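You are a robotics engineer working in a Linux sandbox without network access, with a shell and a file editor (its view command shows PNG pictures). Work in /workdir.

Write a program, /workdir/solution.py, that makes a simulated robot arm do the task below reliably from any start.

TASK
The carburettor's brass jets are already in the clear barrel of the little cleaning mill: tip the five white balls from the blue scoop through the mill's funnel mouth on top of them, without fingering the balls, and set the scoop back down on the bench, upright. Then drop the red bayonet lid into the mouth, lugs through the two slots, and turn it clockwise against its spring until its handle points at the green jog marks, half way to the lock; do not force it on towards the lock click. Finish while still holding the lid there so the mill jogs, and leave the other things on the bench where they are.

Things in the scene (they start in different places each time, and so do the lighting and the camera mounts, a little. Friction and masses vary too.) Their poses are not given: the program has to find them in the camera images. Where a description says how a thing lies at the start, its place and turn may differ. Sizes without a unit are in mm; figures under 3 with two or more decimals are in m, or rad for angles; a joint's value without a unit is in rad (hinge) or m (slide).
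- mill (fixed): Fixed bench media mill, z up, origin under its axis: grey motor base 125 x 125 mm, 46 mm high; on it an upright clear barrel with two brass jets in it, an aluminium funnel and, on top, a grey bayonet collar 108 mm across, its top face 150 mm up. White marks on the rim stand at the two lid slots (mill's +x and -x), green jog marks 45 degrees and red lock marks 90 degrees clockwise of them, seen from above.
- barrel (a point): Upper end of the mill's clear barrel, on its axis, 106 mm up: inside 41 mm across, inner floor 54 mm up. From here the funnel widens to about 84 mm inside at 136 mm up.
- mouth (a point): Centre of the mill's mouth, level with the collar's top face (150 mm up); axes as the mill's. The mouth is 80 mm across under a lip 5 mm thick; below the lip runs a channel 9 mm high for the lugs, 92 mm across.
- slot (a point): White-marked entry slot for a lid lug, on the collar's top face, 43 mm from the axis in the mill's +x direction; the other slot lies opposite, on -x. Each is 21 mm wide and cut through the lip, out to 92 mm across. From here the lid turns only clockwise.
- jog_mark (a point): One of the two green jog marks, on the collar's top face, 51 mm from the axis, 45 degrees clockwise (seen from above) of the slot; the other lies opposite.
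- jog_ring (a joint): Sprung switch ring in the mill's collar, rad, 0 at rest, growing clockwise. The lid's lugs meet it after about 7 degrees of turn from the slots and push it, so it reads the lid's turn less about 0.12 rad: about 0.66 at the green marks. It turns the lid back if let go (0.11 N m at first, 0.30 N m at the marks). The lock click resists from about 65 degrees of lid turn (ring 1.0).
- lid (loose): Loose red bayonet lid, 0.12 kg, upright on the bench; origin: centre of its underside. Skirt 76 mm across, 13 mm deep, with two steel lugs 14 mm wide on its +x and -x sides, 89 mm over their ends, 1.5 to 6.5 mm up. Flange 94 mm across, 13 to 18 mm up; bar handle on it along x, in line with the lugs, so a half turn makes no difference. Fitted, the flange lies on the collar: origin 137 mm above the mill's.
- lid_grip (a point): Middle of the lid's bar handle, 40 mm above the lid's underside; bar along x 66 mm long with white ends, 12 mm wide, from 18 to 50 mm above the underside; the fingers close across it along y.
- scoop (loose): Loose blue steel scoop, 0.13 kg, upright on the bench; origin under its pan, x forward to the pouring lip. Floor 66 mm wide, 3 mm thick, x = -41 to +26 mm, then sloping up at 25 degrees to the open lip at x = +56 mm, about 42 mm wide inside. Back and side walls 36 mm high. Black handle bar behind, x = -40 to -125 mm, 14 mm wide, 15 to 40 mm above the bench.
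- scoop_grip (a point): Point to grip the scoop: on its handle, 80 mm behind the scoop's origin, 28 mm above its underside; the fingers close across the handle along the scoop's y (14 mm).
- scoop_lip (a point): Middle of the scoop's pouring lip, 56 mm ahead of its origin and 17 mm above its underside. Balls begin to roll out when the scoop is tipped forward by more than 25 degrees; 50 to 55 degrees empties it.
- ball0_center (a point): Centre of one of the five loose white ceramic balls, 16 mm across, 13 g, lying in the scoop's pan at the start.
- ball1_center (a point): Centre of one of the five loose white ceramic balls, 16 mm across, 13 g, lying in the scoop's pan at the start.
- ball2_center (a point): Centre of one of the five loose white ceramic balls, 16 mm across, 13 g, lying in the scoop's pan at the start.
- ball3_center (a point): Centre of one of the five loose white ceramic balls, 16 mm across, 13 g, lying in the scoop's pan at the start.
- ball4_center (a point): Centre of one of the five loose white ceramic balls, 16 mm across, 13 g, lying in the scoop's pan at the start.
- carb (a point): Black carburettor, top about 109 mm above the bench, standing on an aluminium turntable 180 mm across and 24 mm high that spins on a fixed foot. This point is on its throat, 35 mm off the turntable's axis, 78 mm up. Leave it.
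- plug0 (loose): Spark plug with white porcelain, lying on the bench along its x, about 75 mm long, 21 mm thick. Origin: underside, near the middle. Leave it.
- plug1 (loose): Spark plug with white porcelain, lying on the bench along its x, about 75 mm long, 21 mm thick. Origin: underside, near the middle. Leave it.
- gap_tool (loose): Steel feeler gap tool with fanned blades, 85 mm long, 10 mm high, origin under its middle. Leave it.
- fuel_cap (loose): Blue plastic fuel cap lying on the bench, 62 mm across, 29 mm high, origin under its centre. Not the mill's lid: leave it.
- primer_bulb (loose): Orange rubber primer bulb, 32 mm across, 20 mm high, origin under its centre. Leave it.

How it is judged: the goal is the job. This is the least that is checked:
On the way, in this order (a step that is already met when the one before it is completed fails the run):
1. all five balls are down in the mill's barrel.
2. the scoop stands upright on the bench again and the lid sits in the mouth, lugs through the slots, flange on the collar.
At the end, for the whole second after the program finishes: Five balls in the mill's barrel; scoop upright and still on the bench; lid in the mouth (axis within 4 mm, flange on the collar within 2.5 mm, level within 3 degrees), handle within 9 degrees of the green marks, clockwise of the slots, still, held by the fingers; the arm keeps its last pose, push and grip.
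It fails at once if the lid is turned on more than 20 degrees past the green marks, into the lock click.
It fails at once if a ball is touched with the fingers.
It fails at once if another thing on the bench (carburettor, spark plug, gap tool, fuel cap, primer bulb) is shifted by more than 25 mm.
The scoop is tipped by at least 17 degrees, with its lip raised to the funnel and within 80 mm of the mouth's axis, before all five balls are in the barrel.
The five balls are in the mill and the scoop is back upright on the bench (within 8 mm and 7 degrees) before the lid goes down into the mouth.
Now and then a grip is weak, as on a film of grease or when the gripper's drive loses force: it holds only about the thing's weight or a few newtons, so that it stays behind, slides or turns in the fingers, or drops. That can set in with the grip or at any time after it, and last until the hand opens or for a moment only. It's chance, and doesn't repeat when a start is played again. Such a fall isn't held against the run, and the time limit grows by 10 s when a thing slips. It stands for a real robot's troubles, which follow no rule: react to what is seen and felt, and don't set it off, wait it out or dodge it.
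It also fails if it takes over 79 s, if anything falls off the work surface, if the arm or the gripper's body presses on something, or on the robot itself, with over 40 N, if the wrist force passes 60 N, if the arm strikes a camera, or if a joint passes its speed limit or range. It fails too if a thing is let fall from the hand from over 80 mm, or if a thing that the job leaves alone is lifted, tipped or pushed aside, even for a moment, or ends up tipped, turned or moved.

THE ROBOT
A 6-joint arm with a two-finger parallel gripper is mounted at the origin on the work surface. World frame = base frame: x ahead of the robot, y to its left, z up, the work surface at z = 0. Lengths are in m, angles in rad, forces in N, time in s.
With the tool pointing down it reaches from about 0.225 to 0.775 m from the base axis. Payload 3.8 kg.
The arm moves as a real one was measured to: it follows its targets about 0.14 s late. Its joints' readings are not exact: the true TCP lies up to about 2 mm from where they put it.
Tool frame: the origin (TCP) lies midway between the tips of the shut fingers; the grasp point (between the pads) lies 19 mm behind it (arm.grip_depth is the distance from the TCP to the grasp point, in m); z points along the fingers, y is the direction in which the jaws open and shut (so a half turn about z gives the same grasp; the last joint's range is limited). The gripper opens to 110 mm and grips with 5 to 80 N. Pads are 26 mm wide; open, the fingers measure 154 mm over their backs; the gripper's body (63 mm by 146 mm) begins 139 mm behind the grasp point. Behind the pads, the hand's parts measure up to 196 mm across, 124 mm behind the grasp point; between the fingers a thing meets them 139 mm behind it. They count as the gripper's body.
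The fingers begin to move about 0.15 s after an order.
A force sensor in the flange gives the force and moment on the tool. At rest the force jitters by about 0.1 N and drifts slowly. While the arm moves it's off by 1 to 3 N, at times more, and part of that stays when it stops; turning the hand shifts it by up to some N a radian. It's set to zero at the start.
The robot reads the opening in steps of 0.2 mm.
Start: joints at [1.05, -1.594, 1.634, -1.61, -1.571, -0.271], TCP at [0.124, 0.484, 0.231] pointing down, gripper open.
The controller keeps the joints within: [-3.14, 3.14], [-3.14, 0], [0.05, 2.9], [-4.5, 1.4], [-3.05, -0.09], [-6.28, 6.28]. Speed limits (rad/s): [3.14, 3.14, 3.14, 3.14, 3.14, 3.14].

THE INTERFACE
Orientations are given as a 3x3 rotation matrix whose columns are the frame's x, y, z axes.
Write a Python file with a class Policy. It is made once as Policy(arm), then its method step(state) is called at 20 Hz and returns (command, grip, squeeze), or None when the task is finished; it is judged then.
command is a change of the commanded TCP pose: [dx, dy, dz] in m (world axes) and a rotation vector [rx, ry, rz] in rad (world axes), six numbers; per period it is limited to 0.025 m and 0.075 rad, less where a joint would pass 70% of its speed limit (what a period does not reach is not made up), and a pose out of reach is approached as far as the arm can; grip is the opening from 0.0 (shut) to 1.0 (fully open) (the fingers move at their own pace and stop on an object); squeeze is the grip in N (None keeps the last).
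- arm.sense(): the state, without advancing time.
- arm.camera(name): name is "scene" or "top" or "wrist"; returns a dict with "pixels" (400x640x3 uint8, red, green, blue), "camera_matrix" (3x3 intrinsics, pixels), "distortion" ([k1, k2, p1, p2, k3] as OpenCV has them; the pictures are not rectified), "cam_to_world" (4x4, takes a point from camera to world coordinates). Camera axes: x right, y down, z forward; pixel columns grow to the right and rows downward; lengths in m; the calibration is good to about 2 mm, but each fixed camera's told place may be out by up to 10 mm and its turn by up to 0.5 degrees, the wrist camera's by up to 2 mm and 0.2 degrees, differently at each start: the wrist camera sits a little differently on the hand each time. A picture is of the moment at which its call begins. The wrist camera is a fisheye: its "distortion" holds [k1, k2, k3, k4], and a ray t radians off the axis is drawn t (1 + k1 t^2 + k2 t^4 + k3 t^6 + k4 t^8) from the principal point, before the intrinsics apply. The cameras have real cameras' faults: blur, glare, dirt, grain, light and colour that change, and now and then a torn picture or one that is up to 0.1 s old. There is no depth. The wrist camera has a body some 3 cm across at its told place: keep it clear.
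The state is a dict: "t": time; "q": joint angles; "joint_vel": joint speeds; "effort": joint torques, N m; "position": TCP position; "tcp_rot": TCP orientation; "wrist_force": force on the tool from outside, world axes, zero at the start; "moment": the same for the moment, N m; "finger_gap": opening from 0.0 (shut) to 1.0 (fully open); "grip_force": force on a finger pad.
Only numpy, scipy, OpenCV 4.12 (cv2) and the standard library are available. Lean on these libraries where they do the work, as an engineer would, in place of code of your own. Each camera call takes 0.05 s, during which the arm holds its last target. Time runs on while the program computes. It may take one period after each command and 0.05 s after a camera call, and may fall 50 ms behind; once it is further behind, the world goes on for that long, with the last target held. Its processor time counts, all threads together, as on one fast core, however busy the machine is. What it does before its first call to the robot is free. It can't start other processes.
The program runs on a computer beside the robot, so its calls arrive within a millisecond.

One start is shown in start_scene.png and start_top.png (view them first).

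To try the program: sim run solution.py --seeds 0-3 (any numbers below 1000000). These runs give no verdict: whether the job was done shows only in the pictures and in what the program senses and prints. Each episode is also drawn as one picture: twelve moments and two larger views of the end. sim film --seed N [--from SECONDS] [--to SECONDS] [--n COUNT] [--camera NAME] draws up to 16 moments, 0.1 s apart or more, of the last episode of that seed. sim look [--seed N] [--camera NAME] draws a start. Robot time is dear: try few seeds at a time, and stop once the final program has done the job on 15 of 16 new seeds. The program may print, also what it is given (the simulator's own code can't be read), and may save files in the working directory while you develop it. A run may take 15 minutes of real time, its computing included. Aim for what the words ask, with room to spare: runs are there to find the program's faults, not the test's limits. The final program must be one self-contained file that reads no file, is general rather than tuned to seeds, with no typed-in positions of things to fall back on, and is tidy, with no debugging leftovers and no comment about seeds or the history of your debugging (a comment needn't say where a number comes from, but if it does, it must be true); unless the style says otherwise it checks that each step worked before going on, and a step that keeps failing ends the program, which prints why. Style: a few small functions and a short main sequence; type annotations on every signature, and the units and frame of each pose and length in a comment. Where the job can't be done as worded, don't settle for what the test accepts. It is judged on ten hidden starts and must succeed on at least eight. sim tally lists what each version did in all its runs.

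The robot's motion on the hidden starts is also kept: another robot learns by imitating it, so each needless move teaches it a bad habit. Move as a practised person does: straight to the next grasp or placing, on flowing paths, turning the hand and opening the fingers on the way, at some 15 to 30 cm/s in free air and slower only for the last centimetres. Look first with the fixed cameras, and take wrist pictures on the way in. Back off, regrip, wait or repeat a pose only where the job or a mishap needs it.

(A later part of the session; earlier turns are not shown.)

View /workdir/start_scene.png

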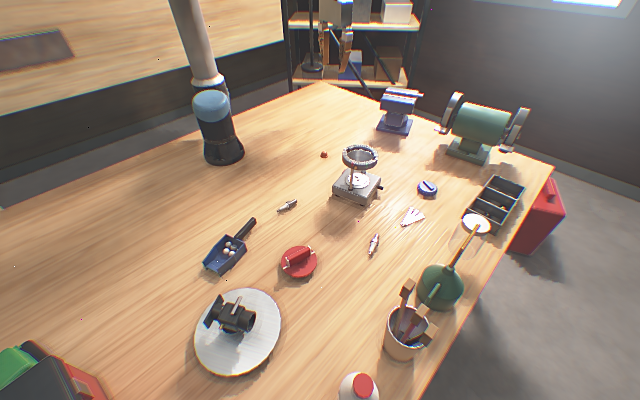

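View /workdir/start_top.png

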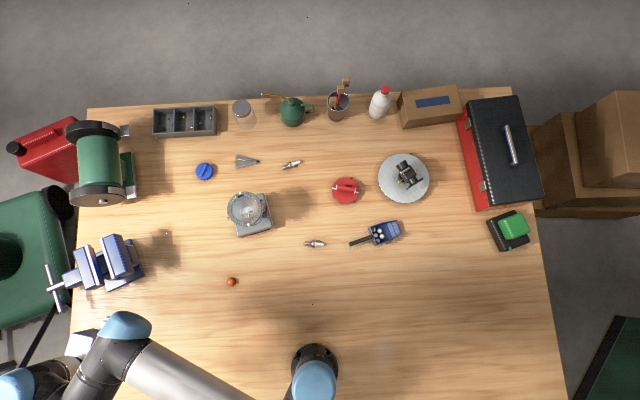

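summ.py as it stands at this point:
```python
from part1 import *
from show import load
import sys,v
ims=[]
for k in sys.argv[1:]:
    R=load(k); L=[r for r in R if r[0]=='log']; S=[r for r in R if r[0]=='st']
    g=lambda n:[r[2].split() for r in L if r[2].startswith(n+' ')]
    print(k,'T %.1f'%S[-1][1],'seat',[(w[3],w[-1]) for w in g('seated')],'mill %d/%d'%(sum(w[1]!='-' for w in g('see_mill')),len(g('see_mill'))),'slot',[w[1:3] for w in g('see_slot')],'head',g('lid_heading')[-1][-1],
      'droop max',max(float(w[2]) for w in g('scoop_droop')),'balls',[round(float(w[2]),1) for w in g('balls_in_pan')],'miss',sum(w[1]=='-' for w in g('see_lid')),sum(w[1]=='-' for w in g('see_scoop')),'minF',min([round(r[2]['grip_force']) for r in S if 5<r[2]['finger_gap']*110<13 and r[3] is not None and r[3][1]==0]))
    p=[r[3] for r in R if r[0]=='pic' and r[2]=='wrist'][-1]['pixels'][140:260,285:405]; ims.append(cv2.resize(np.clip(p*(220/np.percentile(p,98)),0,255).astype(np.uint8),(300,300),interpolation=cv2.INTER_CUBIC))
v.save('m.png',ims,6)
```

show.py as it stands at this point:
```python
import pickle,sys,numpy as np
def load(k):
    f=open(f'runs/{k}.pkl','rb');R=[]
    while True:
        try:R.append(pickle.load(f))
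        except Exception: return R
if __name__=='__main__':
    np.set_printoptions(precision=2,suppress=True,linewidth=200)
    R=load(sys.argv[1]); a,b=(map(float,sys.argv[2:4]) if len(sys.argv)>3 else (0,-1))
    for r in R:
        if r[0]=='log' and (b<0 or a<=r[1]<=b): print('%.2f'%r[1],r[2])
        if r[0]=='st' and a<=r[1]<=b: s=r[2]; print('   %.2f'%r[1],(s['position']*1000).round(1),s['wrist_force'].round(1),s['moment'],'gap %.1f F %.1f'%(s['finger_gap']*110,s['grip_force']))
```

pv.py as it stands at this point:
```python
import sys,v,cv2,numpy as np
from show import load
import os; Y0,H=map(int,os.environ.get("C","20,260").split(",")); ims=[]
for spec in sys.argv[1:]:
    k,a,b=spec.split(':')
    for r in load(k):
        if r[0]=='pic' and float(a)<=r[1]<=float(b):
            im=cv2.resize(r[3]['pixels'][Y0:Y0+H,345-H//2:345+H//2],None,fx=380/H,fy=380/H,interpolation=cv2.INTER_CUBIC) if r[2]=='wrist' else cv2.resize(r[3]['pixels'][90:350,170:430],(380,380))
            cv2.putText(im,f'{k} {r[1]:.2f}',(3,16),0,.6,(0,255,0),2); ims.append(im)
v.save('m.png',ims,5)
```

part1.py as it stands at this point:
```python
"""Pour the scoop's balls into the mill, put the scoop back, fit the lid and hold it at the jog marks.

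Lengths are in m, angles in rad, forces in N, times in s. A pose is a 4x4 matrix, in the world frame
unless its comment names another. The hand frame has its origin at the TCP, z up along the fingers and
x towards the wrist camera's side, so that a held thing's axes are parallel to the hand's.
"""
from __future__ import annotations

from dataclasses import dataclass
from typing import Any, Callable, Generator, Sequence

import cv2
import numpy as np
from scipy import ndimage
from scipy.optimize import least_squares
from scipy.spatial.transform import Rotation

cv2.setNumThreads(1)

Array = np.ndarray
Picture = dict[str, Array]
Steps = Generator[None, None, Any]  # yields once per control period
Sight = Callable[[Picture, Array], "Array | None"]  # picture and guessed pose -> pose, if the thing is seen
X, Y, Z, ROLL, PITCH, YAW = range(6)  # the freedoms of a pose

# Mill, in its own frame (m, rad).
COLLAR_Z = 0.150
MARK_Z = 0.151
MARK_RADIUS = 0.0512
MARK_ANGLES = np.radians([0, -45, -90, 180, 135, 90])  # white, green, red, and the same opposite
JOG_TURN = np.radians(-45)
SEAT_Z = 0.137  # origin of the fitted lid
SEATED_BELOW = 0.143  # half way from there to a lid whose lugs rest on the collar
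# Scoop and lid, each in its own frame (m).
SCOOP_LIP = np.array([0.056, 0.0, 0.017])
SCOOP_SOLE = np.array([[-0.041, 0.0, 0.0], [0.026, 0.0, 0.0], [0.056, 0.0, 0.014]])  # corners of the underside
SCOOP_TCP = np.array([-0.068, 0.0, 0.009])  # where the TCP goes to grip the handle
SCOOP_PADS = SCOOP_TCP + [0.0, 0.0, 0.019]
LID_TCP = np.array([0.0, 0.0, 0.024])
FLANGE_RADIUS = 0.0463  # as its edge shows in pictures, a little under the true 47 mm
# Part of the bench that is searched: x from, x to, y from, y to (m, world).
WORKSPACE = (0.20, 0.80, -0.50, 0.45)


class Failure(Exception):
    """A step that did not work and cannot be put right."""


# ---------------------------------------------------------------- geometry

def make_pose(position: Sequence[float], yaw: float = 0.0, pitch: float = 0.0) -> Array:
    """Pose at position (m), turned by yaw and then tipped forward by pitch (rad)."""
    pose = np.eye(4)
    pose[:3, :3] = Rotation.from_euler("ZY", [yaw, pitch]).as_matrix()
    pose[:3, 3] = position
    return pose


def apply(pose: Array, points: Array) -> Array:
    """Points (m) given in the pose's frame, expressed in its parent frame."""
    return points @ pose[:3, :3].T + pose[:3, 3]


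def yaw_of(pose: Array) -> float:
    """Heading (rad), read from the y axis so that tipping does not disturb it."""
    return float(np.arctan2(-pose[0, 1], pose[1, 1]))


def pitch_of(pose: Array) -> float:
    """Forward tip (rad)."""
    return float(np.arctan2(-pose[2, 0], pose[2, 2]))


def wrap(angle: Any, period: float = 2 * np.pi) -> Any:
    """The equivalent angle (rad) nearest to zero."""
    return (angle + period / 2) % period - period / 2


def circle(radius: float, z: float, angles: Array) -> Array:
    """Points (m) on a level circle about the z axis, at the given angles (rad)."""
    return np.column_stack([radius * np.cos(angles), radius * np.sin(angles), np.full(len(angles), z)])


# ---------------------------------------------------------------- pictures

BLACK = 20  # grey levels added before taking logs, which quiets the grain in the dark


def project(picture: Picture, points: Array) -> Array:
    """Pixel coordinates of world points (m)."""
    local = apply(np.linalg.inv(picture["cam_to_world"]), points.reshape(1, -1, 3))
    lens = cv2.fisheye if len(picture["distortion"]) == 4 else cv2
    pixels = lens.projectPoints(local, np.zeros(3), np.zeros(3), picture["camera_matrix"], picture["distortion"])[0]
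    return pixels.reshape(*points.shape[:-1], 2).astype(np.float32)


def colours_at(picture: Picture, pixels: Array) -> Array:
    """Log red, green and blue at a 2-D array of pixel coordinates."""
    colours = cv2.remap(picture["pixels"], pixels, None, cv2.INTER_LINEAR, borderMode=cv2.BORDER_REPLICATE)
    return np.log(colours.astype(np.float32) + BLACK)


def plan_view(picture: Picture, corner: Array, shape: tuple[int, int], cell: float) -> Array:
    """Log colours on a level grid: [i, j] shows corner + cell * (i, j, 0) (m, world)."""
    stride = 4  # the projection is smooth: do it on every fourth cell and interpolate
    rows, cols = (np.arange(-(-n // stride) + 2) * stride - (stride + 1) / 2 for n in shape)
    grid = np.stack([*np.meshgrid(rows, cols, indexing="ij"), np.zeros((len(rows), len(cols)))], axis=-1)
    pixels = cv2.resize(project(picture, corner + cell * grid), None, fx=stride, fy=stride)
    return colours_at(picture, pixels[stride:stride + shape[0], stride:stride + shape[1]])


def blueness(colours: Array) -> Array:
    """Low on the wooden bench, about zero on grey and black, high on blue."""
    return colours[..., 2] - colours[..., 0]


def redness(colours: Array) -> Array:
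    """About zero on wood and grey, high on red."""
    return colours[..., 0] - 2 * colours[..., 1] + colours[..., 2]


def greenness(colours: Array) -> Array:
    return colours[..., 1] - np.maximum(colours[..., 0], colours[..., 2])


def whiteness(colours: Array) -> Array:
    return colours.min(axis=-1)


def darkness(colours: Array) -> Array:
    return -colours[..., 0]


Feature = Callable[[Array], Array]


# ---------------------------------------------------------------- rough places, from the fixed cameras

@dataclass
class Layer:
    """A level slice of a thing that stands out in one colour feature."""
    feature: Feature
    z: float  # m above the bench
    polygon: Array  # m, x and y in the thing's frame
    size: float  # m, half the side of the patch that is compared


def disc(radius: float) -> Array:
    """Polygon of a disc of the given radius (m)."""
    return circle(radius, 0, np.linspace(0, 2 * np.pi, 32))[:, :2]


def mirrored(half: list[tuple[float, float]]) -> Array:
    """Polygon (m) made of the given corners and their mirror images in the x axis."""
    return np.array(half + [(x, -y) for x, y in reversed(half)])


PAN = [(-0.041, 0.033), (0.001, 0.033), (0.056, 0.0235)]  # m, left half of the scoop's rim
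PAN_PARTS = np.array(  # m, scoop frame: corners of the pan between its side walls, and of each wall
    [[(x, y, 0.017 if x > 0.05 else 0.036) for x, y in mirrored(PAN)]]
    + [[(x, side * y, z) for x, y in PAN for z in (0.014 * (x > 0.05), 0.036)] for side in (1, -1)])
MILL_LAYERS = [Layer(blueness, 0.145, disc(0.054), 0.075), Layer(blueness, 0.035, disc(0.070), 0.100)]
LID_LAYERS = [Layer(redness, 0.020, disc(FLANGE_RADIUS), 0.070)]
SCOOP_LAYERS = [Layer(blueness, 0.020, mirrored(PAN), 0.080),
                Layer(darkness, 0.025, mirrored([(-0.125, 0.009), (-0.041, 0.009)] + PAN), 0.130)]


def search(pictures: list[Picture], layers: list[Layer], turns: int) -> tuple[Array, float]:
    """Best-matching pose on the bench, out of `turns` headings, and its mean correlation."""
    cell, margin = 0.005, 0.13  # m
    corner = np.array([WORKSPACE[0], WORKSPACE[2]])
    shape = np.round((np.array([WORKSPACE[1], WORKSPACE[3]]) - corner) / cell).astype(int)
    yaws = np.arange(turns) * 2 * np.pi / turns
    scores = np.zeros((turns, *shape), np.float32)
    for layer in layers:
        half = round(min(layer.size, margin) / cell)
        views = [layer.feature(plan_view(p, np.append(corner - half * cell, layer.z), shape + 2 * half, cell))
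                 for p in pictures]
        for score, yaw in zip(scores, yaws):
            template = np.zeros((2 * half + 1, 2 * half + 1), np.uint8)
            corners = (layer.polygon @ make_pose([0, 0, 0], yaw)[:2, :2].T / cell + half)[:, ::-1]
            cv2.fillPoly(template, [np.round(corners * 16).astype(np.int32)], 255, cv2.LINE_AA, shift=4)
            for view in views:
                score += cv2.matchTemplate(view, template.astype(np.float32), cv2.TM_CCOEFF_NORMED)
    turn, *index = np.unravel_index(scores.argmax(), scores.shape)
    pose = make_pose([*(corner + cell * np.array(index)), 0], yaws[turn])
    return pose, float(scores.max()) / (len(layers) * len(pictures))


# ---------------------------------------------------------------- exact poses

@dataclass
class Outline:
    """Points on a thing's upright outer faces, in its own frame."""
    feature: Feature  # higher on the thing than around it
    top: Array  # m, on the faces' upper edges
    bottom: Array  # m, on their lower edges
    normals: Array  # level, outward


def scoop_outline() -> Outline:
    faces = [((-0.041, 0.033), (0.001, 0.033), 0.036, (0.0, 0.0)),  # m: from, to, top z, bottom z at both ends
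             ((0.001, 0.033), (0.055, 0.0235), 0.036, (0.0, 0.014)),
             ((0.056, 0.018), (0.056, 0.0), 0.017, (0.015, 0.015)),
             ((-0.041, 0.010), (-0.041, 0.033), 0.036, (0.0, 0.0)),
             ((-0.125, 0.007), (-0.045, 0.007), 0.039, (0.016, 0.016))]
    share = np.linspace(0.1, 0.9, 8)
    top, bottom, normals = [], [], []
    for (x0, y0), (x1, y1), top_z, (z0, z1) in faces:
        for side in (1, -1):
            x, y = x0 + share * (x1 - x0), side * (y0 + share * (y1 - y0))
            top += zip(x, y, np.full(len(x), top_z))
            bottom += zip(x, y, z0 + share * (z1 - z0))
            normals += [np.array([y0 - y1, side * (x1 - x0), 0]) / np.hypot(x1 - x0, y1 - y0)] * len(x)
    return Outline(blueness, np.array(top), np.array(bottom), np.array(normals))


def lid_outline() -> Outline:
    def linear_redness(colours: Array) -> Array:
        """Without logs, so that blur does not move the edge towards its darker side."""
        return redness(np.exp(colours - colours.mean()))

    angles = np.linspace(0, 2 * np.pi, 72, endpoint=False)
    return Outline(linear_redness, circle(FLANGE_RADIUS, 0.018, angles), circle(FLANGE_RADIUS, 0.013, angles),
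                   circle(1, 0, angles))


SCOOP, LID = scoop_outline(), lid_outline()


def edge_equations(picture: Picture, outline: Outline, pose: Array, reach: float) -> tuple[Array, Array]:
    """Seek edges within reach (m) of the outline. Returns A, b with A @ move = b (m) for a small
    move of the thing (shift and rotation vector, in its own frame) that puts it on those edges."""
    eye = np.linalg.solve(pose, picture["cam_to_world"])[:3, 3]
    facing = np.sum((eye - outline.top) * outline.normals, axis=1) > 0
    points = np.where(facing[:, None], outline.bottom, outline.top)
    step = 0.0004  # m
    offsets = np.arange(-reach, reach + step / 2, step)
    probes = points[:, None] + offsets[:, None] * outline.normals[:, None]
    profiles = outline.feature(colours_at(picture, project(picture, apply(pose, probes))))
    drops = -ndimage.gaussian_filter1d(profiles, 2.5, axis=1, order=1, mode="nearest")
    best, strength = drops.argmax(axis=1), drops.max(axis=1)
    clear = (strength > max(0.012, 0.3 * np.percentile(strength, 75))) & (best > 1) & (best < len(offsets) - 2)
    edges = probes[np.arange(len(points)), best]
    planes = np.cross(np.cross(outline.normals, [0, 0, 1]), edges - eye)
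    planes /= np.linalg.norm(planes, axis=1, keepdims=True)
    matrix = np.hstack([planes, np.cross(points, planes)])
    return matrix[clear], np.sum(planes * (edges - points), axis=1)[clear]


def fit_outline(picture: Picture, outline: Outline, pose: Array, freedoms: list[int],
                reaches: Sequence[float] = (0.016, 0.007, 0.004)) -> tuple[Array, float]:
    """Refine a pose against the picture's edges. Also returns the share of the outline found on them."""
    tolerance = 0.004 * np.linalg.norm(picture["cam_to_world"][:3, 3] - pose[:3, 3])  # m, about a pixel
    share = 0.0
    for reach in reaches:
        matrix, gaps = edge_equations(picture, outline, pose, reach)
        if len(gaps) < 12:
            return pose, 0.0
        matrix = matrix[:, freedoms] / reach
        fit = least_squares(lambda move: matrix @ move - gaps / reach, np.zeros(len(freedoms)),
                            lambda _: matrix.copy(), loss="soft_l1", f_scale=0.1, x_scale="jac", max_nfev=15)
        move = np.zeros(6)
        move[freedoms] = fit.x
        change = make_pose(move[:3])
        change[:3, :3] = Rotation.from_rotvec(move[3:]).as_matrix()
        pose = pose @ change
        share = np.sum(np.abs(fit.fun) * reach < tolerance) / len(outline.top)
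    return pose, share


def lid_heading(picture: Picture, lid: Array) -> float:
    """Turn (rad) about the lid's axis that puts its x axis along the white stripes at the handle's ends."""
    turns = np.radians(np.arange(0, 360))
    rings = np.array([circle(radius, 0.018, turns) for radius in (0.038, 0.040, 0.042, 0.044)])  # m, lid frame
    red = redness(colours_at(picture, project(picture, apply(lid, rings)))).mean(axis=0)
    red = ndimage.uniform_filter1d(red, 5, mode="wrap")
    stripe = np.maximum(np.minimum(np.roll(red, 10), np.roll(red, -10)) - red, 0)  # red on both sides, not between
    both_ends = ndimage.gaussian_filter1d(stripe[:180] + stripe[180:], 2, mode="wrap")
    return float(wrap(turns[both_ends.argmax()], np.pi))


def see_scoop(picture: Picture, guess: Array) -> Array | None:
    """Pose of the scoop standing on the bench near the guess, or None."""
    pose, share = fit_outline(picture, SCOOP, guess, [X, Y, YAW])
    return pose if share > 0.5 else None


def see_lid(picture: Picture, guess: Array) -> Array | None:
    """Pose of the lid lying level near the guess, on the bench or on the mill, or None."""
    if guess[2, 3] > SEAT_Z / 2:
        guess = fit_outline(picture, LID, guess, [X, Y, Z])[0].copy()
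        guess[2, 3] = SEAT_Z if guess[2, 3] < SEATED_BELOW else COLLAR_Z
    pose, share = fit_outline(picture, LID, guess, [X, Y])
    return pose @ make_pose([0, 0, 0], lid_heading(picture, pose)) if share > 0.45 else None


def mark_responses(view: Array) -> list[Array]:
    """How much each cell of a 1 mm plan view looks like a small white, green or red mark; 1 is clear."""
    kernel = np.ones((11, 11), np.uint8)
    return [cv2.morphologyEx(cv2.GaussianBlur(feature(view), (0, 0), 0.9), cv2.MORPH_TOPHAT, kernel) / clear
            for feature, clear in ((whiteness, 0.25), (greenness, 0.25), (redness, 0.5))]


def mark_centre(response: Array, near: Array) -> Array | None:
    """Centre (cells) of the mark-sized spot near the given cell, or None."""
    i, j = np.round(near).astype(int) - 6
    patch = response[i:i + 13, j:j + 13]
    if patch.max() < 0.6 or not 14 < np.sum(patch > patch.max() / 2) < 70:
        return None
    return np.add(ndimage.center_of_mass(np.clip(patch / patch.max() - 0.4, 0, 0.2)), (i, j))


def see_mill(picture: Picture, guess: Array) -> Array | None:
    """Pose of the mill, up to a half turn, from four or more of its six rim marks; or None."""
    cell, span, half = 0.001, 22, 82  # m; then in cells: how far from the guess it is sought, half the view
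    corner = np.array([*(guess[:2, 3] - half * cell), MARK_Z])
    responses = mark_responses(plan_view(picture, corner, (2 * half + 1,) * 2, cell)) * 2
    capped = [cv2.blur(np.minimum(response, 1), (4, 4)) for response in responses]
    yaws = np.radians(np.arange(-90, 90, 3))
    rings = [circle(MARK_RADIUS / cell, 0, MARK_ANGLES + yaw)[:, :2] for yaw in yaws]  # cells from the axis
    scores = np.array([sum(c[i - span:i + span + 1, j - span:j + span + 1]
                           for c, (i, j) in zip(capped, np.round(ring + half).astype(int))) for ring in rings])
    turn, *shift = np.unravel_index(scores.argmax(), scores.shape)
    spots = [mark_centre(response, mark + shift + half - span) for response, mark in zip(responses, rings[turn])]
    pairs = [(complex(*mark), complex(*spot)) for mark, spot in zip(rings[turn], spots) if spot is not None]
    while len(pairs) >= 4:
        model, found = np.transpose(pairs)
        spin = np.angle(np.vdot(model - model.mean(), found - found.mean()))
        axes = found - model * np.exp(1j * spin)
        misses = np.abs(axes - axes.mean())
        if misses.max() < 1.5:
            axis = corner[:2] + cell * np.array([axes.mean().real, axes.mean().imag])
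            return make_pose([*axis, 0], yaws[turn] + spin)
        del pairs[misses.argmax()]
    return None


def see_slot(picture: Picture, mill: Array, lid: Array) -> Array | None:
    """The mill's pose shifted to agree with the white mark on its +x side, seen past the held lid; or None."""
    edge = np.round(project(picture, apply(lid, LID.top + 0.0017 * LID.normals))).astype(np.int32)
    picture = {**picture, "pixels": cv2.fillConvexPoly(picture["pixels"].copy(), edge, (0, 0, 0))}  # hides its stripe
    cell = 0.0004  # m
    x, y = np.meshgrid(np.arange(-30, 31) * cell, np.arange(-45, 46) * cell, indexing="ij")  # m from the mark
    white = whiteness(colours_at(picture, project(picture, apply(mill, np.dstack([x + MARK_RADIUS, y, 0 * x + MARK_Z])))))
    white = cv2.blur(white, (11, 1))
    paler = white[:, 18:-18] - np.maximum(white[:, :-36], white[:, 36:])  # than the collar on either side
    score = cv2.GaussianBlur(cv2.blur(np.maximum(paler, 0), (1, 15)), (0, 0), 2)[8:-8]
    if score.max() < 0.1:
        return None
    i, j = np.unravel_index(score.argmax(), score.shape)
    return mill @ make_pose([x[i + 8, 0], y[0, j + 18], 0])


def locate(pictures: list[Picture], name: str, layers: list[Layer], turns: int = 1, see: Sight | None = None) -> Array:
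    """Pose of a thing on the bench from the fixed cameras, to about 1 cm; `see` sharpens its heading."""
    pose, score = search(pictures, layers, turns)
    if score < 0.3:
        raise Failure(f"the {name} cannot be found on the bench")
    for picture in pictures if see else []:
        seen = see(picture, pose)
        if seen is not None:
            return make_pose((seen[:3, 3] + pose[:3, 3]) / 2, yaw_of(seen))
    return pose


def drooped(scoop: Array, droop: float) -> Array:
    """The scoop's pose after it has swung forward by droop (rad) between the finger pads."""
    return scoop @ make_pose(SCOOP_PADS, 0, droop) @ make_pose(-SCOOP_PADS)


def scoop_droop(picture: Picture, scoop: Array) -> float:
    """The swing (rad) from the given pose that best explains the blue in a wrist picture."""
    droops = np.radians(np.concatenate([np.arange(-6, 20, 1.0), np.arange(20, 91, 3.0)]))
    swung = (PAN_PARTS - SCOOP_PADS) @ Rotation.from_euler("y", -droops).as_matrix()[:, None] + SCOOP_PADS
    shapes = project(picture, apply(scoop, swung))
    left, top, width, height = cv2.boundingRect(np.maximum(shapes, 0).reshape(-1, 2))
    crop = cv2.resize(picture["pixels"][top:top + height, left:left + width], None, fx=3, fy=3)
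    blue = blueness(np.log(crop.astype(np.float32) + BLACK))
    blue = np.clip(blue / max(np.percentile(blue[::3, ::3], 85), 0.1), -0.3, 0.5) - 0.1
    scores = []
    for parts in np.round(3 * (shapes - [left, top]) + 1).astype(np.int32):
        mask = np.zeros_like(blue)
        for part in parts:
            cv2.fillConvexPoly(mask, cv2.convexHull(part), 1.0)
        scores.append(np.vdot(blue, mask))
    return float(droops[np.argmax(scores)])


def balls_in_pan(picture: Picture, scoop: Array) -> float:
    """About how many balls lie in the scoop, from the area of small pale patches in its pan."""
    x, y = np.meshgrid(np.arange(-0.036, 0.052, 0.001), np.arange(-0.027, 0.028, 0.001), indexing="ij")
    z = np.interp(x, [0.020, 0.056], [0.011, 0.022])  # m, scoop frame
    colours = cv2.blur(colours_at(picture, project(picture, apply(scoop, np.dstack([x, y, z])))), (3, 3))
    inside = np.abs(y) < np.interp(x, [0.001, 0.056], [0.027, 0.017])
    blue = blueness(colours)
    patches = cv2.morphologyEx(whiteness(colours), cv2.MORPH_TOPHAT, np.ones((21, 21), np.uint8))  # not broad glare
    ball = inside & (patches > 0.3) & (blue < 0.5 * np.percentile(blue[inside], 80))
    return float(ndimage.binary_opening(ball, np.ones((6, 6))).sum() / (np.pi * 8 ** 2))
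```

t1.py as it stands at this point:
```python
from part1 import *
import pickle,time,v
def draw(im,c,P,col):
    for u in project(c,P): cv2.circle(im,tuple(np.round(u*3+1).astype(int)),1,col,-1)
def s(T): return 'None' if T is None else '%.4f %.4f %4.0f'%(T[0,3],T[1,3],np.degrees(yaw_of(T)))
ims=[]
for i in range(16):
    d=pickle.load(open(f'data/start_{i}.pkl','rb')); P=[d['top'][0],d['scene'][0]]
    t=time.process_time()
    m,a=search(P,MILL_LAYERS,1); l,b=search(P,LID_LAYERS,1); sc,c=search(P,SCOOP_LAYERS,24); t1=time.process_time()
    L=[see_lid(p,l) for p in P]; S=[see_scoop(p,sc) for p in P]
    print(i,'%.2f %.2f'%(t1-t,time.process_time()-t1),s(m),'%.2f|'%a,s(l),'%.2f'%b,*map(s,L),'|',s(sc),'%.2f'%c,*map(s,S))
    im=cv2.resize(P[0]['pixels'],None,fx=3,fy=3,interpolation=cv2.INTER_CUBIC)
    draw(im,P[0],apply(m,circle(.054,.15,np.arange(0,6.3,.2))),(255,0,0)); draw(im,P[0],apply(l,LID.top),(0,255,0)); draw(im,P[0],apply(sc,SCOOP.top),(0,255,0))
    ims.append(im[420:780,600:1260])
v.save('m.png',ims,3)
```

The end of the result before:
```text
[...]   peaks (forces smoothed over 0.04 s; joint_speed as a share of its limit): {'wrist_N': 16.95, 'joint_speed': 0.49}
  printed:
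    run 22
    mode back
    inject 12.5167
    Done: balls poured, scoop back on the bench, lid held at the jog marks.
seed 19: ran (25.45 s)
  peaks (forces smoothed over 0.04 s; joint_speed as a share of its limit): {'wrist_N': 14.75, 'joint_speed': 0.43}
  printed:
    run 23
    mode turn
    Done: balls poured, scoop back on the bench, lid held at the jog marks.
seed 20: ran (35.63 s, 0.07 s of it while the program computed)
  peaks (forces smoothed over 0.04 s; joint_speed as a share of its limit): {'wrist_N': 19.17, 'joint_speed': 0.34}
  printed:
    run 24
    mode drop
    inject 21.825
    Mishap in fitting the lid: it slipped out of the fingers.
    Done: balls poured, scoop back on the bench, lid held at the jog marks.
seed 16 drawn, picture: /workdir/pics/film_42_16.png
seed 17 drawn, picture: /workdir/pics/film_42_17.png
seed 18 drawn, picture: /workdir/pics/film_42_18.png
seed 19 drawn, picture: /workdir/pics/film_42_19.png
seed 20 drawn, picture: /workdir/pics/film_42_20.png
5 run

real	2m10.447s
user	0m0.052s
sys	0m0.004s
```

```bash
cd /workdir; python3 summ.py 20 21 22 23 24; python3 show.py 20 | grep -E "droop|scoop|hold" | head -50 | cut -c1-50 | paste - - - -; python3 show.py 21 | grep droop | cut -c1-30 | paste - - - - - -;  python3 show.py 22 | grep droop | cut -c1-30| paste - - - - - -; python3 show.py 24 21.5 27 | grep -v gap; python3 show.py 23 22.5 25 | awk 'NR%3==0'; python3 pv.py 20:7:12.5
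```

View /workdir/m.png

View /workdir/pics/film_42_17.png

```text
20 T 38.5 seat [('160.3', 'True')] mill 10/10 slot [['543.0', '143.5'], ['543.0', '143.5'], ['543.0', '143.5']] head 2.000 droop max 50.0 balls [0.0, 0.0, 0.0, 0.0, 0.0, 0.0, 0.0, 0.0, 0.0, 0.0] miss 0 0 minF 3
21 T 30.3 seat [('160.3', 'True')] mill 17/18 slot [['517.2', '181.8'], ['517.9', '180.9'], ['517.9', '180.5']] head 2.000 droop max 4.0 balls [4.7, 4.9, 5.2, 5.5, 3.9, 2.5, 0.0, 0.0, 0.0, 0.0, 0.0, 0.0, 0.0, 0.0, 0.0, 0.0, 0.0, 0.0] miss 0 0 minF 20
22 T 25.7 seat [('160.4', 'True')] mill 10/10 slot [['501.0', '221.3'], ['500.6', '221.4'], ['500.6', '221.4']] head 0.000 droop max 0.0 balls [5.2, 5.7, 4.4, 2.9, 2.5, 0.0, 0.0, 0.0, 0.0, 0.0] miss 0 0 minF 60
23 T 24.1 seat [('166.0', 'True')] mill 9/10 slot [['502.0', '252.2'], ['502.4', '252.0'], ['502.5', '252.4']] head 2.000 droop max -1.0 balls [5.9, 4.9, 4.9, 4.8, 1.4, 0.0, 1.0, 1.2, 0.0, 0.0] miss 0 0 minF 10
24 T 34.3 seat [('160.5', 'True')] mill 10/10 slot [['487.8', '186.2'], ['487.8', '186.2'], ['487.8', '186.2']] head 0.000 droop max 0.0 balls [5.4, 5.7, 5.5, 5.1, 4.5, 0.0, 0.0, 0.0, 0.0, 0.0] miss 0 0 minF 0
0.00 see_scoop 357.7 -278.0 0.0 yaw -93.8 pitch -0	3.95 see_scoop 372.4 -287.2 0.0 yaw -95.2 pitch -0	4.15 see_scoop 372.2 -286.9 0.0 yaw -95.6 pitch -0	5.50 hold 67.4 -0.1 -9.0 yaw -0.0 pitch -0.0 
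6.00 scoop_droop - 1.000	6.35 scoop_droop - 2.000	7.25 scoop_droop - 19.000	7.25 scoop_droop - 29.000
7.50 scoop_droop - 47.000	7.50 scoop_droop - 50.000	7.75 scoop_droop - 50.000	7.95 scoop_droop - 50.000
8.15 scoop_droop - 50.000	8.35 scoop_droop - 50.000	8.55 scoop_droop - 50.000	8.75 scoop_droop - 50.000
8.95 scoop_droop - 50.000	9.15 scoop_droop - 50.000	9.35 scoop_droop - 50.000	9.55 scoop_droop - 50.000
9.75 scoop_droop - 50.000	9.95 scoop_droop - 50.000	10.15 scoop_droop - 50.000	10.35 scoop_droop - 47.000
10.55 scoop_droop - 47.000	12.60 see_scoop 373.4 -286.4 0.0 yaw -96.3 pitch -	12.60 see_scoop 373.4 -286.4 0.0 yaw -96.1 pitch -	12.85 see_scoop 373.3 -286.4 0.0 yaw -96.0 pitch -
13.65 hold 68.2 0.2 -9.0 yaw -0.0 pitch -0.0 	14.15 scoop_droop - 1.000	14.50 scoop_droop - 1.000	15.55 scoop_droop - 1.000
16.60 scoop_droop - 0.000	17.30 scoop_droop - 0.000	17.65 scoop_droop - 0.000	18.00 scoop_droop - 0.000
18.35 scoop_droop - 1.000	18.70 scoop_droop - 0.000	19.05 scoop_droop - -1.000	19.40 scoop_droop - 0.000
19.95 scoop_droop - 0.000	20.30 scoop_droop - 0.000	20.65 scoop_droop - 0.000	21.70 scoop_droop - 0.000
22.75 scoop_droop - 1.000	23.80 scoop_droop - 1.000	24.60 see_scoop 374.2 -287.1 -0.0 yaw -95.8 pitch 	27.50 hold -0.4 0.1 -24.0 yaw -0.0 pitch -0.0 
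29.70 hold -0.5 0.1 -24.0 yaw -0.0 pitch -0.0 	31.90 hold -0.2 0.1 -24.0 yaw -0.0 pitch -0.0 		
5.14 scoop_droop - -1.000	5.34 scoop_droop - -1.000	7.49 scoop_droop - -1.000	7.84 scoop_droop - -1.000	8.89 scoop_droop - 0.000	9.94 scoop_droop - 0.000
10.94 scoop_droop - -1.000	11.29 scoop_droop - -1.000	11.64 scoop_droop - 1.000	11.84 scoop_droop - 4.000	12.04 scoop_droop - 2.000	12.24 scoop_droop - 0.000
12.44 scoop_droop - -3.000	12.64 scoop_droop - -4.000	12.84 scoop_droop - -4.000	13.04 scoop_droop - -4.000	13.24 scoop_droop - -4.000	13.44 scoop_droop - -4.000
13.69 scoop_droop - -4.000	13.89 scoop_droop - -3.000	14.09 scoop_droop - -3.000	14.29 scoop_droop - -3.000	14.49 scoop_droop - -3.000	14.69 scoop_droop - -2.000
14.89 scoop_droop - -3.000	15.09 scoop_droop - -2.000	15.29 scoop_droop - -2.000	15.49 scoop_droop - -2.000	15.69 scoop_droop - -2.000	15.89 scoop_droop - -1.000
16.09 scoop_droop - -1.000	16.29 scoop_droop - -1.000	16.49 scoop_droop - -1.000	16.69 scoop_droop - -1.000	16.89 scoop_droop - -1.000	17.09 scoop_droop - -1.000
17.29 scoop_droop - -1.000	17.49 scoop_droop - -1.000	17.69 scoop_droop - -1.000	17.89 scoop_droop - -2.000	18.09 scoop_droop - -1.000	18.29 scoop_droop - -1.000
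18.49 scoop_droop - -1.000	18.69 scoop_droop - -1.000	18.89 scoop_droop - -1.000	19.09 scoop_droop - -1.000		
6.27 scoop_droop - -1.000	6.62 scoop_droop - -1.000	7.67 scoop_droop - -1.000	8.72 scoop_droop - -2.000	9.07 scoop_droop - -2.000	9.42 scoop_droop - -2.000
9.77 scoop_droop - -2.000	10.12 scoop_droop - -1.000	10.47 scoop_droop - -4.000	10.82 scoop_droop - -4.000	11.37 scoop_droop - -3.000	11.72 scoop_droop - -3.000
12.07 scoop_droop - -3.000	12.67 scoop_droop - -2.000	12.87 scoop_droop - -2.000	13.07 scoop_droop - -2.000	13.27 scoop_droop - -1.000	13.47 scoop_droop - -1.000
13.67 scoop_droop - -1.000	13.87 scoop_droop - -1.000	14.07 scoop_droop - 0.000	14.27 scoop_droop - 0.000	14.47 scoop_droop - 0.000	14.67 scoop_droop - 0.000
14.87 scoop_droop - 0.000	15.07 scoop_droop - 0.000				
21.98 lid_in 0.1 0.3 -23.0 yaw -0.0 pitch -0.0 0.556 0.078
22.18 lid_in 0.7 1.7 -12.7 yaw -0.0 pitch 0.0 0.042 0.118
24.73 lid_heading - 7.000
24.73 see_lid 615.7 -20.5 0.0 yaw 7.0 pitch -0.0 
26.43 lid_heading - 1.000
26.43 see_lid 615.4 -13.0 0.0 yaw 8.0 pitch -0.0 
26.62 lid_heading - 0.000
26.62 see_lid 615.1 -13.0 0.0 yaw 8.0 pitch -0.0 
22.60 lid_in -0.4 1.2 -28.4 yaw -0.0 pitch -0.0 0.514 0.138
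   22.70 [502.5 250.9 166.3] [-0.5 -2.7  4.5] [-0.12  0.4   0.01] gap 8.4 F 60.0
   22.85 [502.5 250.9 166.4] [ 1.1 -1.5  2.5] [ 0.06 -0.    0.01] gap 8.4 F 60.0
   23.00 [502.4 250.9 166.4] [ 0.7 -1.5  2.3] [0.07 0.02 0.04] gap 8.4 F 60.0
   23.15 [502.3 250.7 166.3] [-1.1 -3.8  4.2] [-0.77  0.71  0.17] gap 8.4 F 60.1
   23.30 [502.2 250.6 166.3] [-1.7 -5.4  4.4] [-1.    0.99  0.24] gap 8.4 F 60.1
   23.45 [502.2 250.5 166.3] [-2.4 -6.6  4.7] [-1.16  1.21  0.28] gap 8.4 F 60.2
   23.60 [502.1 250.5 166.3] [-4.4 -6.7  3.6] [-1.21  1.38  0.32] gap 8.4 F 60.3
   23.75 [502.1 250.5 166.3] [-4.1 -6.5  6. ] [-1.17  1.58  0.35] gap 8.4 F 60.3
   23.90 [502.  250.6 166.3] [-4.8 -5.9  5. ] [-1.05  1.69  0.36] gap 8.4 F 60.4
   24.05 [502.  250.6 166.3] [-5.1 -5.7  5.1] [-1.03  1.7   0.38] gap 8.4 F 60.4
   24.10 [502.  250.6 166.3] [-5.1 -6.3  4.9] [-1.06  1.69  0.37] gap 8.4 F 60.4
```

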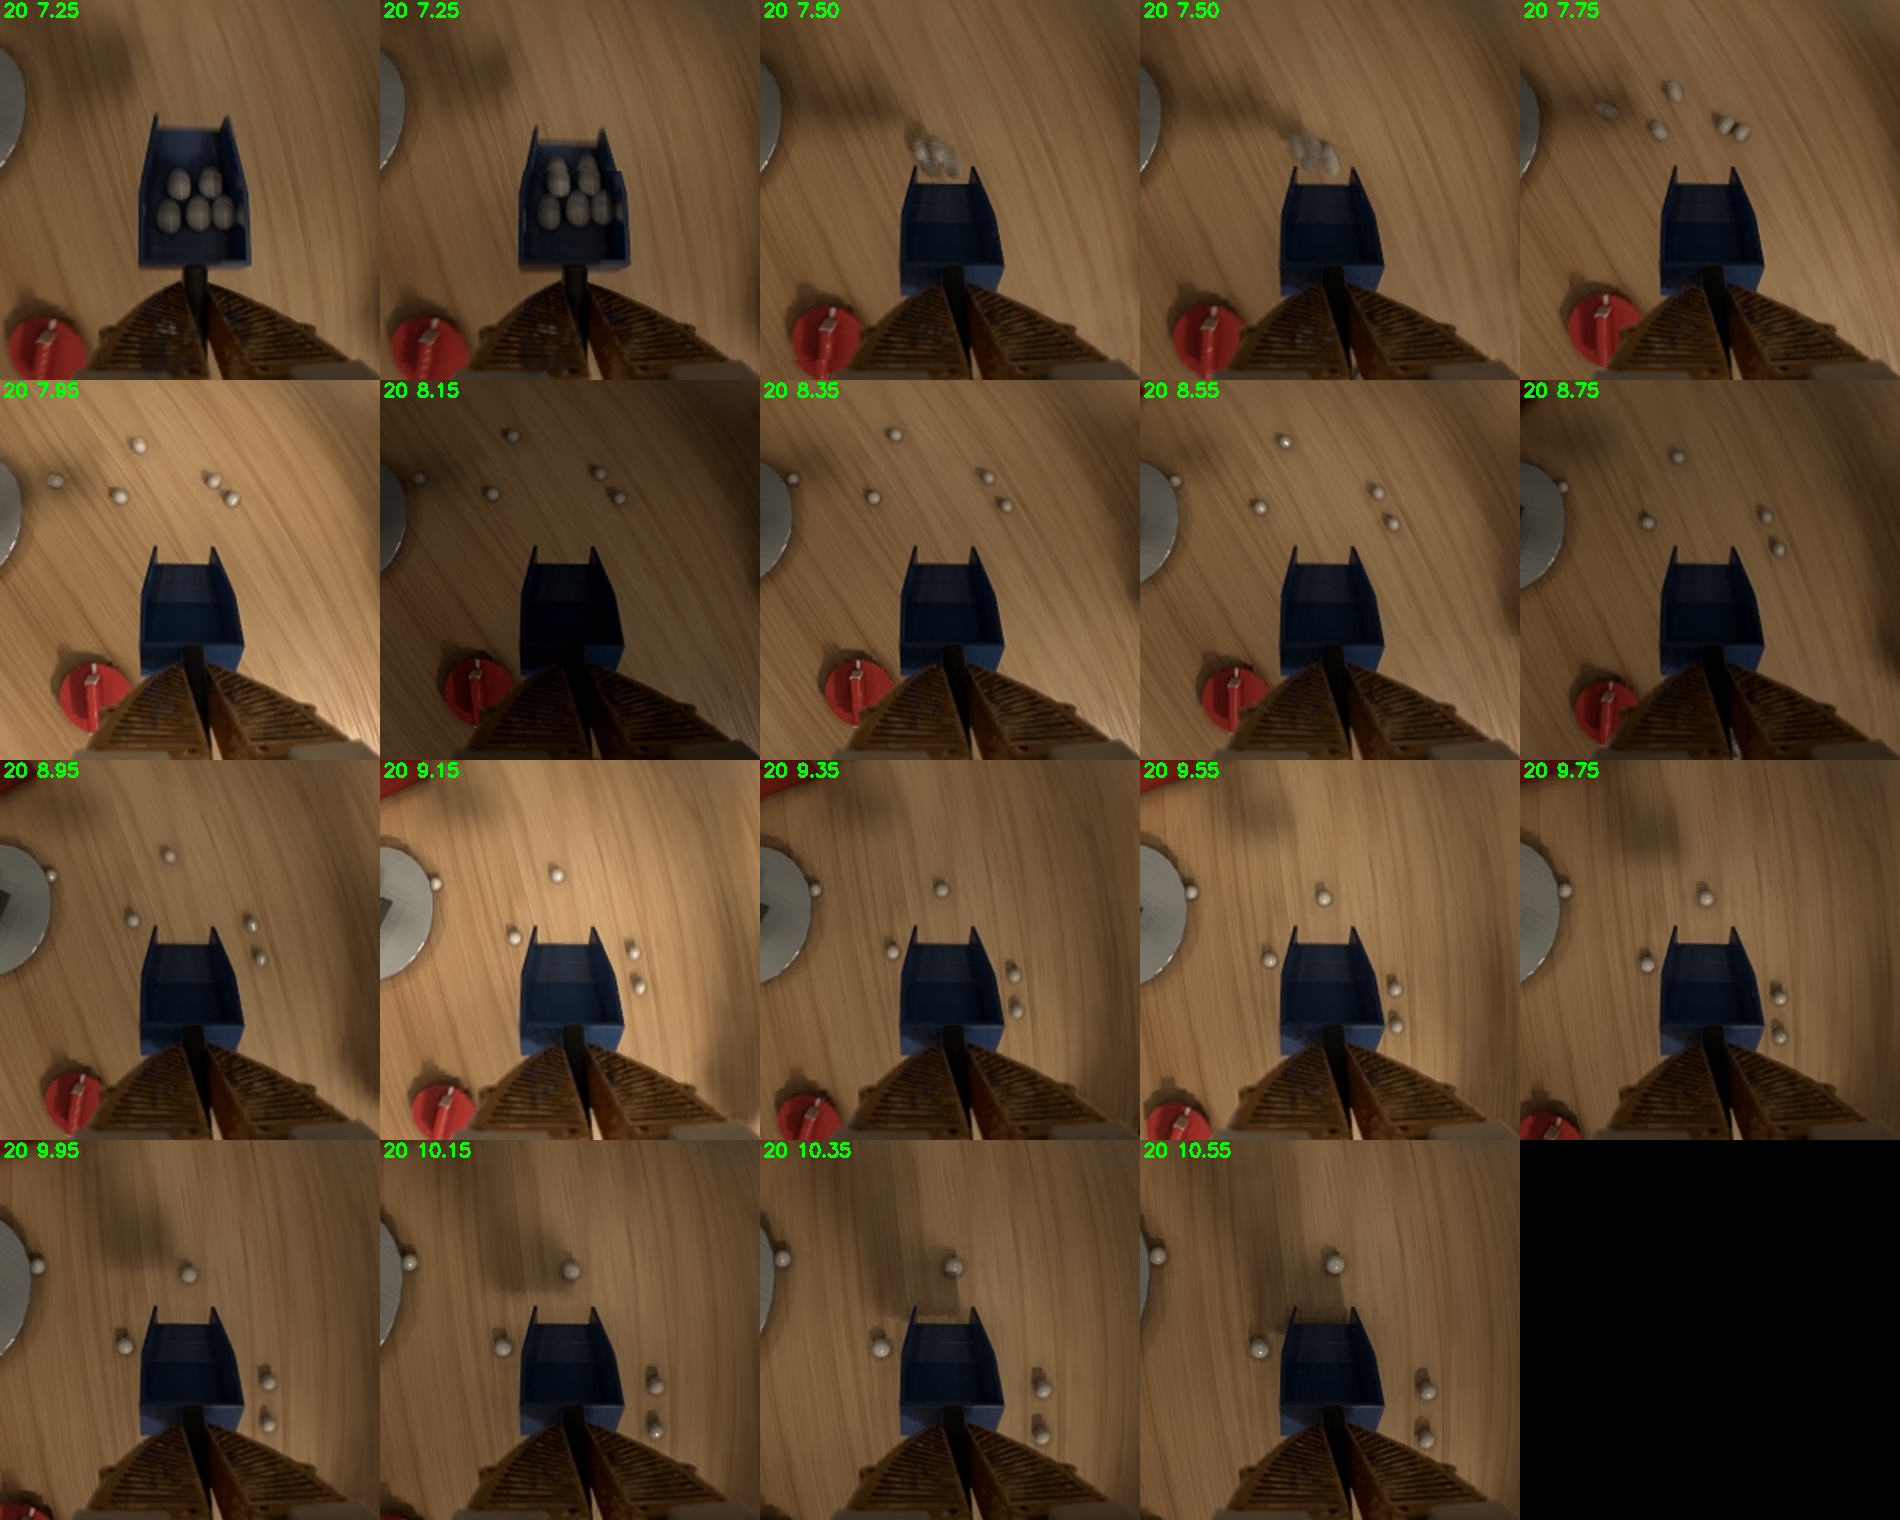

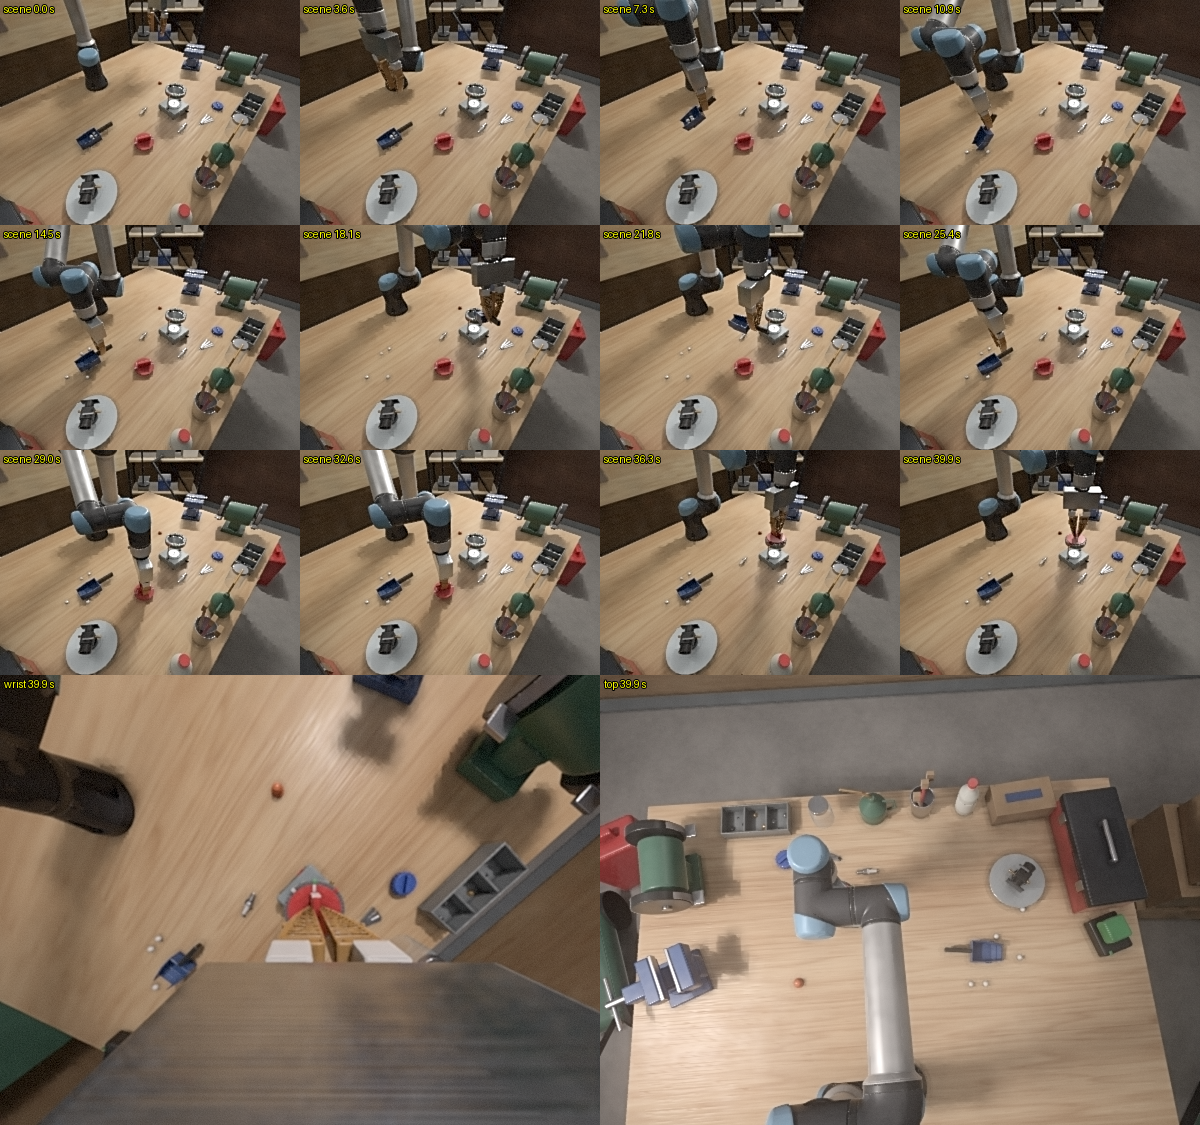

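```bash
cd /workdir; cat > t6.py <<'E'
from part1 import *
import part1,pickle,inspect
from show import load
src=inspect.getsource(search).replace("    return pose, float","    s=scores.max(0).copy(); i,j=index; s[max(i-14,0):i+14,max(j-14,0):j+14]=0\n    return (round(float(scores.max())/len(layers)/len(pictures),2),round(float(s.max())/len(layers)/len(pictures),2))\n    return pose, float")
exec(src)
for k in range(25):
    R=load(k); st=[r for r in R if r[0]=='st']; pics=[r for r in R if r[0]=='pic' and r[2]=='wrist']
    P=[r[3] for r in R if r[0]=='pic' and r[2]!='wrist'][:2]
    H=make_pose(st[0][2]['position']);H[:3,:3]=st[0][2]['tcp_rot']@np.diag([-1,1,-1.]); C=np.linalg.solve(H,pics[0][3]['cam_to_world']); o=[]
    for r in R:
        if r[0]=='log' and r[2].startswith('hold 6'):
            p=[q[3] for q in pics if q[1]==r[1]][-1]; o.append(round(balls_in_pan(p,p['cam_to_world']@np.linalg.inv(C)@make_pose(np.array(r[2].split()[1:4],float)/1e3)),1))
    print(k,search(P,MILL_LAYERS,1),search(P,SCOOP_LAYERS,24),search(P,LID_LAYERS,1),o)
for i in range(16):
    d=pickle.load(open(f'data/start_{i}.pkl','rb')); P=[d['top'][1],d['scene'][1]]
    print('s',i,search(P,MILL_LAYERS,1),search(P,SCOOP_LAYERS,24),search(P,LID_LAYERS,1))
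E
python3 t6.py
```

```text
0 (0.67, 0.46) (0.77, 0.51) (0.78, 0.67) []
1 (0.65, 0.46) (0.76, 0.61) (0.91, 0.61) []
2 (0.63, 0.41) (0.81, 0.48) (0.89, 0.65) [5.2]
3 (0.68, 0.42) (0.83, 0.49) (0.91, 0.67) [5.0]
4 (0.52, 0.41) (0.8, 0.42) (0.91, 0.7) [5.1]
5 (0.67, 0.46) (0.77, 0.51) (0.78, 0.67) [5.3]
6 (0.6, 0.46) (0.8, 0.53) (0.9, 0.69) [4.3]
7 (0.65, 0.45) (0.79, 0.47) (0.9, 0.6) [5.6]
8 (0.7, 0.49) (0.85, 0.48) (0.92, 0.62) [4.8]
9 (0.68, 0.42) (0.83, 0.49) (0.91, 0.67) [5.0, 5.1]
10 (0.58, 0.43) (0.81, 0.43) (0.84, 0.65) [5.7, 5.1]
11 (0.55, 0.44) (0.78, 0.5) (0.89, 0.59) [5.1]
12 (0.71, 0.4) (0.81, 0.56) (0.9, 0.68) [5.5, 5.6]
13 (0.58, 0.43) (0.81, 0.43) (0.84, 0.65) [5.7]
14 (0.55, 0.44) (0.78, 0.5) (0.89, 0.59) [5.1]
15 (0.48, 0.47) (0.83, 0.48) (0.87, 0.64) [4.5]
16 (0.65, 0.47) (0.77, 0.51) (0.84, 0.62) [5.2]
17 (0.71, 0.45) (0.82, 0.51) (0.85, 0.65) [5.2]
18 (0.65, 0.44) (0.83, 0.51) (0.9, 0.66) [5.2]
19 (0.68, 0.47) (0.81, 0.54) (0.93, 0.7) [4.9, 4.7]
20 (0.64, 0.4) (0.8, 0.49) (0.83, 0.64) [7.3, 1.6]
21 (0.66, 0.45) (0.71, 0.53) (0.83, 0.67) [5.6, 5.5]
22 (0.59, 0.45) (0.78, 0.52) (0.87, 0.7) [5.1]
23 (0.71, 0.45) (0.72, 0.5) (0.87, 0.63) [5.2]
24 (0.69, 0.42) (0.83, 0.55) (0.92, 0.63) [5.5]
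s 0 (0.64, 0.46) (0.76, 0.6) (0.9, 0.65)
s 1 (0.67, 0.46) (0.77, 0.51) (0.78, 0.66)
s 2 (0.62, 0.41) (0.81, 0.48) (0.89, 0.65)
s 3 (0.52, 0.41) (0.8, 0.42) (0.91, 0.7)
s 4 (0.65, 0.45) (0.8, 0.47) (0.9, 0.63)
s 5 (0.68, 0.42) (0.83, 0.49) (0.91, 0.67)
s 6 (0.7, 0.49) (0.85, 0.48) (0.92, 0.62)
s 7 (0.6, 0.46) (0.8, 0.53) (0.9, 0.68)
s 8 (0.58, 0.43) (0.81, 0.43) (0.84, 0.65)
s 9 (0.55, 0.44) (0.78, 0.5) (0.88, 0.59)
s 10 (0.71, 0.4) (0.81, 0.56) (0.9, 0.68)
s 11 (0.48, 0.47) (0.83, 0.48) (0.87, 0.64)
s 12 (0.65, 0.47) (0.77, 0.51) (0.84, 0.62)
s 13 (0.71, 0.45) (0.82, 0.51) (0.85, 0.65)
s 14 (0.68, 0.47) (0.81, 0.54) (0.93, 0.7)
s 15 (0.66, 0.43) (0.83, 0.52) (0.9, 0.66)
```

```bash
cd /workdir; cat > t7.py <<'E'
from part1 import *
import pickle,inspect
from show import load
src=inspect.getsource(search).replace("    return pose, float","    s=scores.max(0).copy(); i,j=index; s[max(i-14,0):i+14,max(j-14,0):j+14]=0; n=len(layers)*len(pictures)\n    return pose[:2,3],float(scores.max())/n,float(s.max())/n,corner+cell*np.array(np.unravel_index(s.argmax(),s.shape))\n    return pose, float")
S0=search; exec(src)
Ps=[[d['top'][1],d['scene'][1]] for d in (pickle.load(open(f'data/start_{i}.pkl','rb')) for i in range(16))]+[[r[3] for r in load(k) if r[0]=='pic' and r[2]!='wrist'][:2] for k in range(20,25)]
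def grey(c): b=blueness(c); return np.minimum(b,0.3-b)
def grey2(c): b=blueness(c); b=b-np.median(b); s=max(np.percentile(b,95),.1); return np.minimum(b,1.6*s-b)
def grey3(c): return -np.ptp(c,axis=-1)
def red(c): return np.minimum(redness(c),c[...,0]-c[...,1])
def ring(f): return [Layer(f,.145,disc(.054),.075),Layer(f,.035,disc(.07),.1)]
def three(f): return ring(f)+[Layer(f,.09,disc(.05),.09)]
for name,L,ref in [('blue',ring(blueness),MILL_LAYERS),('grey',ring(grey),MILL_LAYERS),('grey2',ring(grey2),MILL_LAYERS),('grey3',ring(grey3),MILL_LAYERS),('grey 3l',three(grey),MILL_LAYERS),('grey3 3l',three(grey3),MILL_LAYERS),('red',[Layer(red,.02,disc(.047),.07)],LID_LAYERS)]:
    r=[search(P,L,1) for P in Ps]; e=[np.linalg.norm(a[0]-S0(P,ref,1)[0][:2,3]) for a,P in zip(r,Ps)]
    print(name,'min %.2f'%min(a[1] for a in r),'margins',np.sort([a[1]-a[2] for a in r])[:5].round(2),'dev',max(e).round(3),[a[3].round(2).tolist() for a in r[8:13]])
E
python3 t7.py
```

```text
blue min 0.48 margins [0.01 0.11 0.11 0.14 0.14] dev 0.0 [[0.63, -0.39], [0.66, -0.38], [0.62, -0.43], [0.62, -0.4], [0.64, -0.36]]
grey min 0.48 margins [0.02 0.12 0.13 0.14 0.15] dev 0.005 [[0.48, -0.16], [0.66, -0.38], [0.62, -0.43], [0.62, -0.4], [0.64, -0.36]]
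grey2 min 0.38 margins [0.08 0.09 0.12 0.17 0.17] dev 0.603 [[0.62, -0.37], [0.66, -0.38], [0.62, -0.42], [0.38, -0.48], [0.64, -0.35]]
grey3 min 0.43 margins [0.02 0.14 0.15 0.15 0.16] dev 0.01 [[0.62, -0.38], [0.65, -0.37], [0.62, -0.42], [0.63, -0.4], [0.64, -0.36]]
grey 3l min 0.42 margins [0.   0.04 0.04 0.07 0.07] dev 0.606 [[0.49, -0.16], [0.66, -0.38], [0.5, -0.14], [0.46, 0.18], [0.64, -0.36]]
grey3 3l min 0.39 margins [0.04 0.06 0.07 0.07 0.1 ] dev 0.608 [[0.49, -0.16], [0.66, -0.38], [0.62, -0.42], [0.5, 0.14], [0.64, -0.36]]
red min 0.78 margins [0.24 0.27 0.28 0.32 0.36] dev 0.005 [[0.68, 0.31], [0.44, 0.01], [0.75, 0.18], [0.4, 0.02], [0.43, 0.01]]
```

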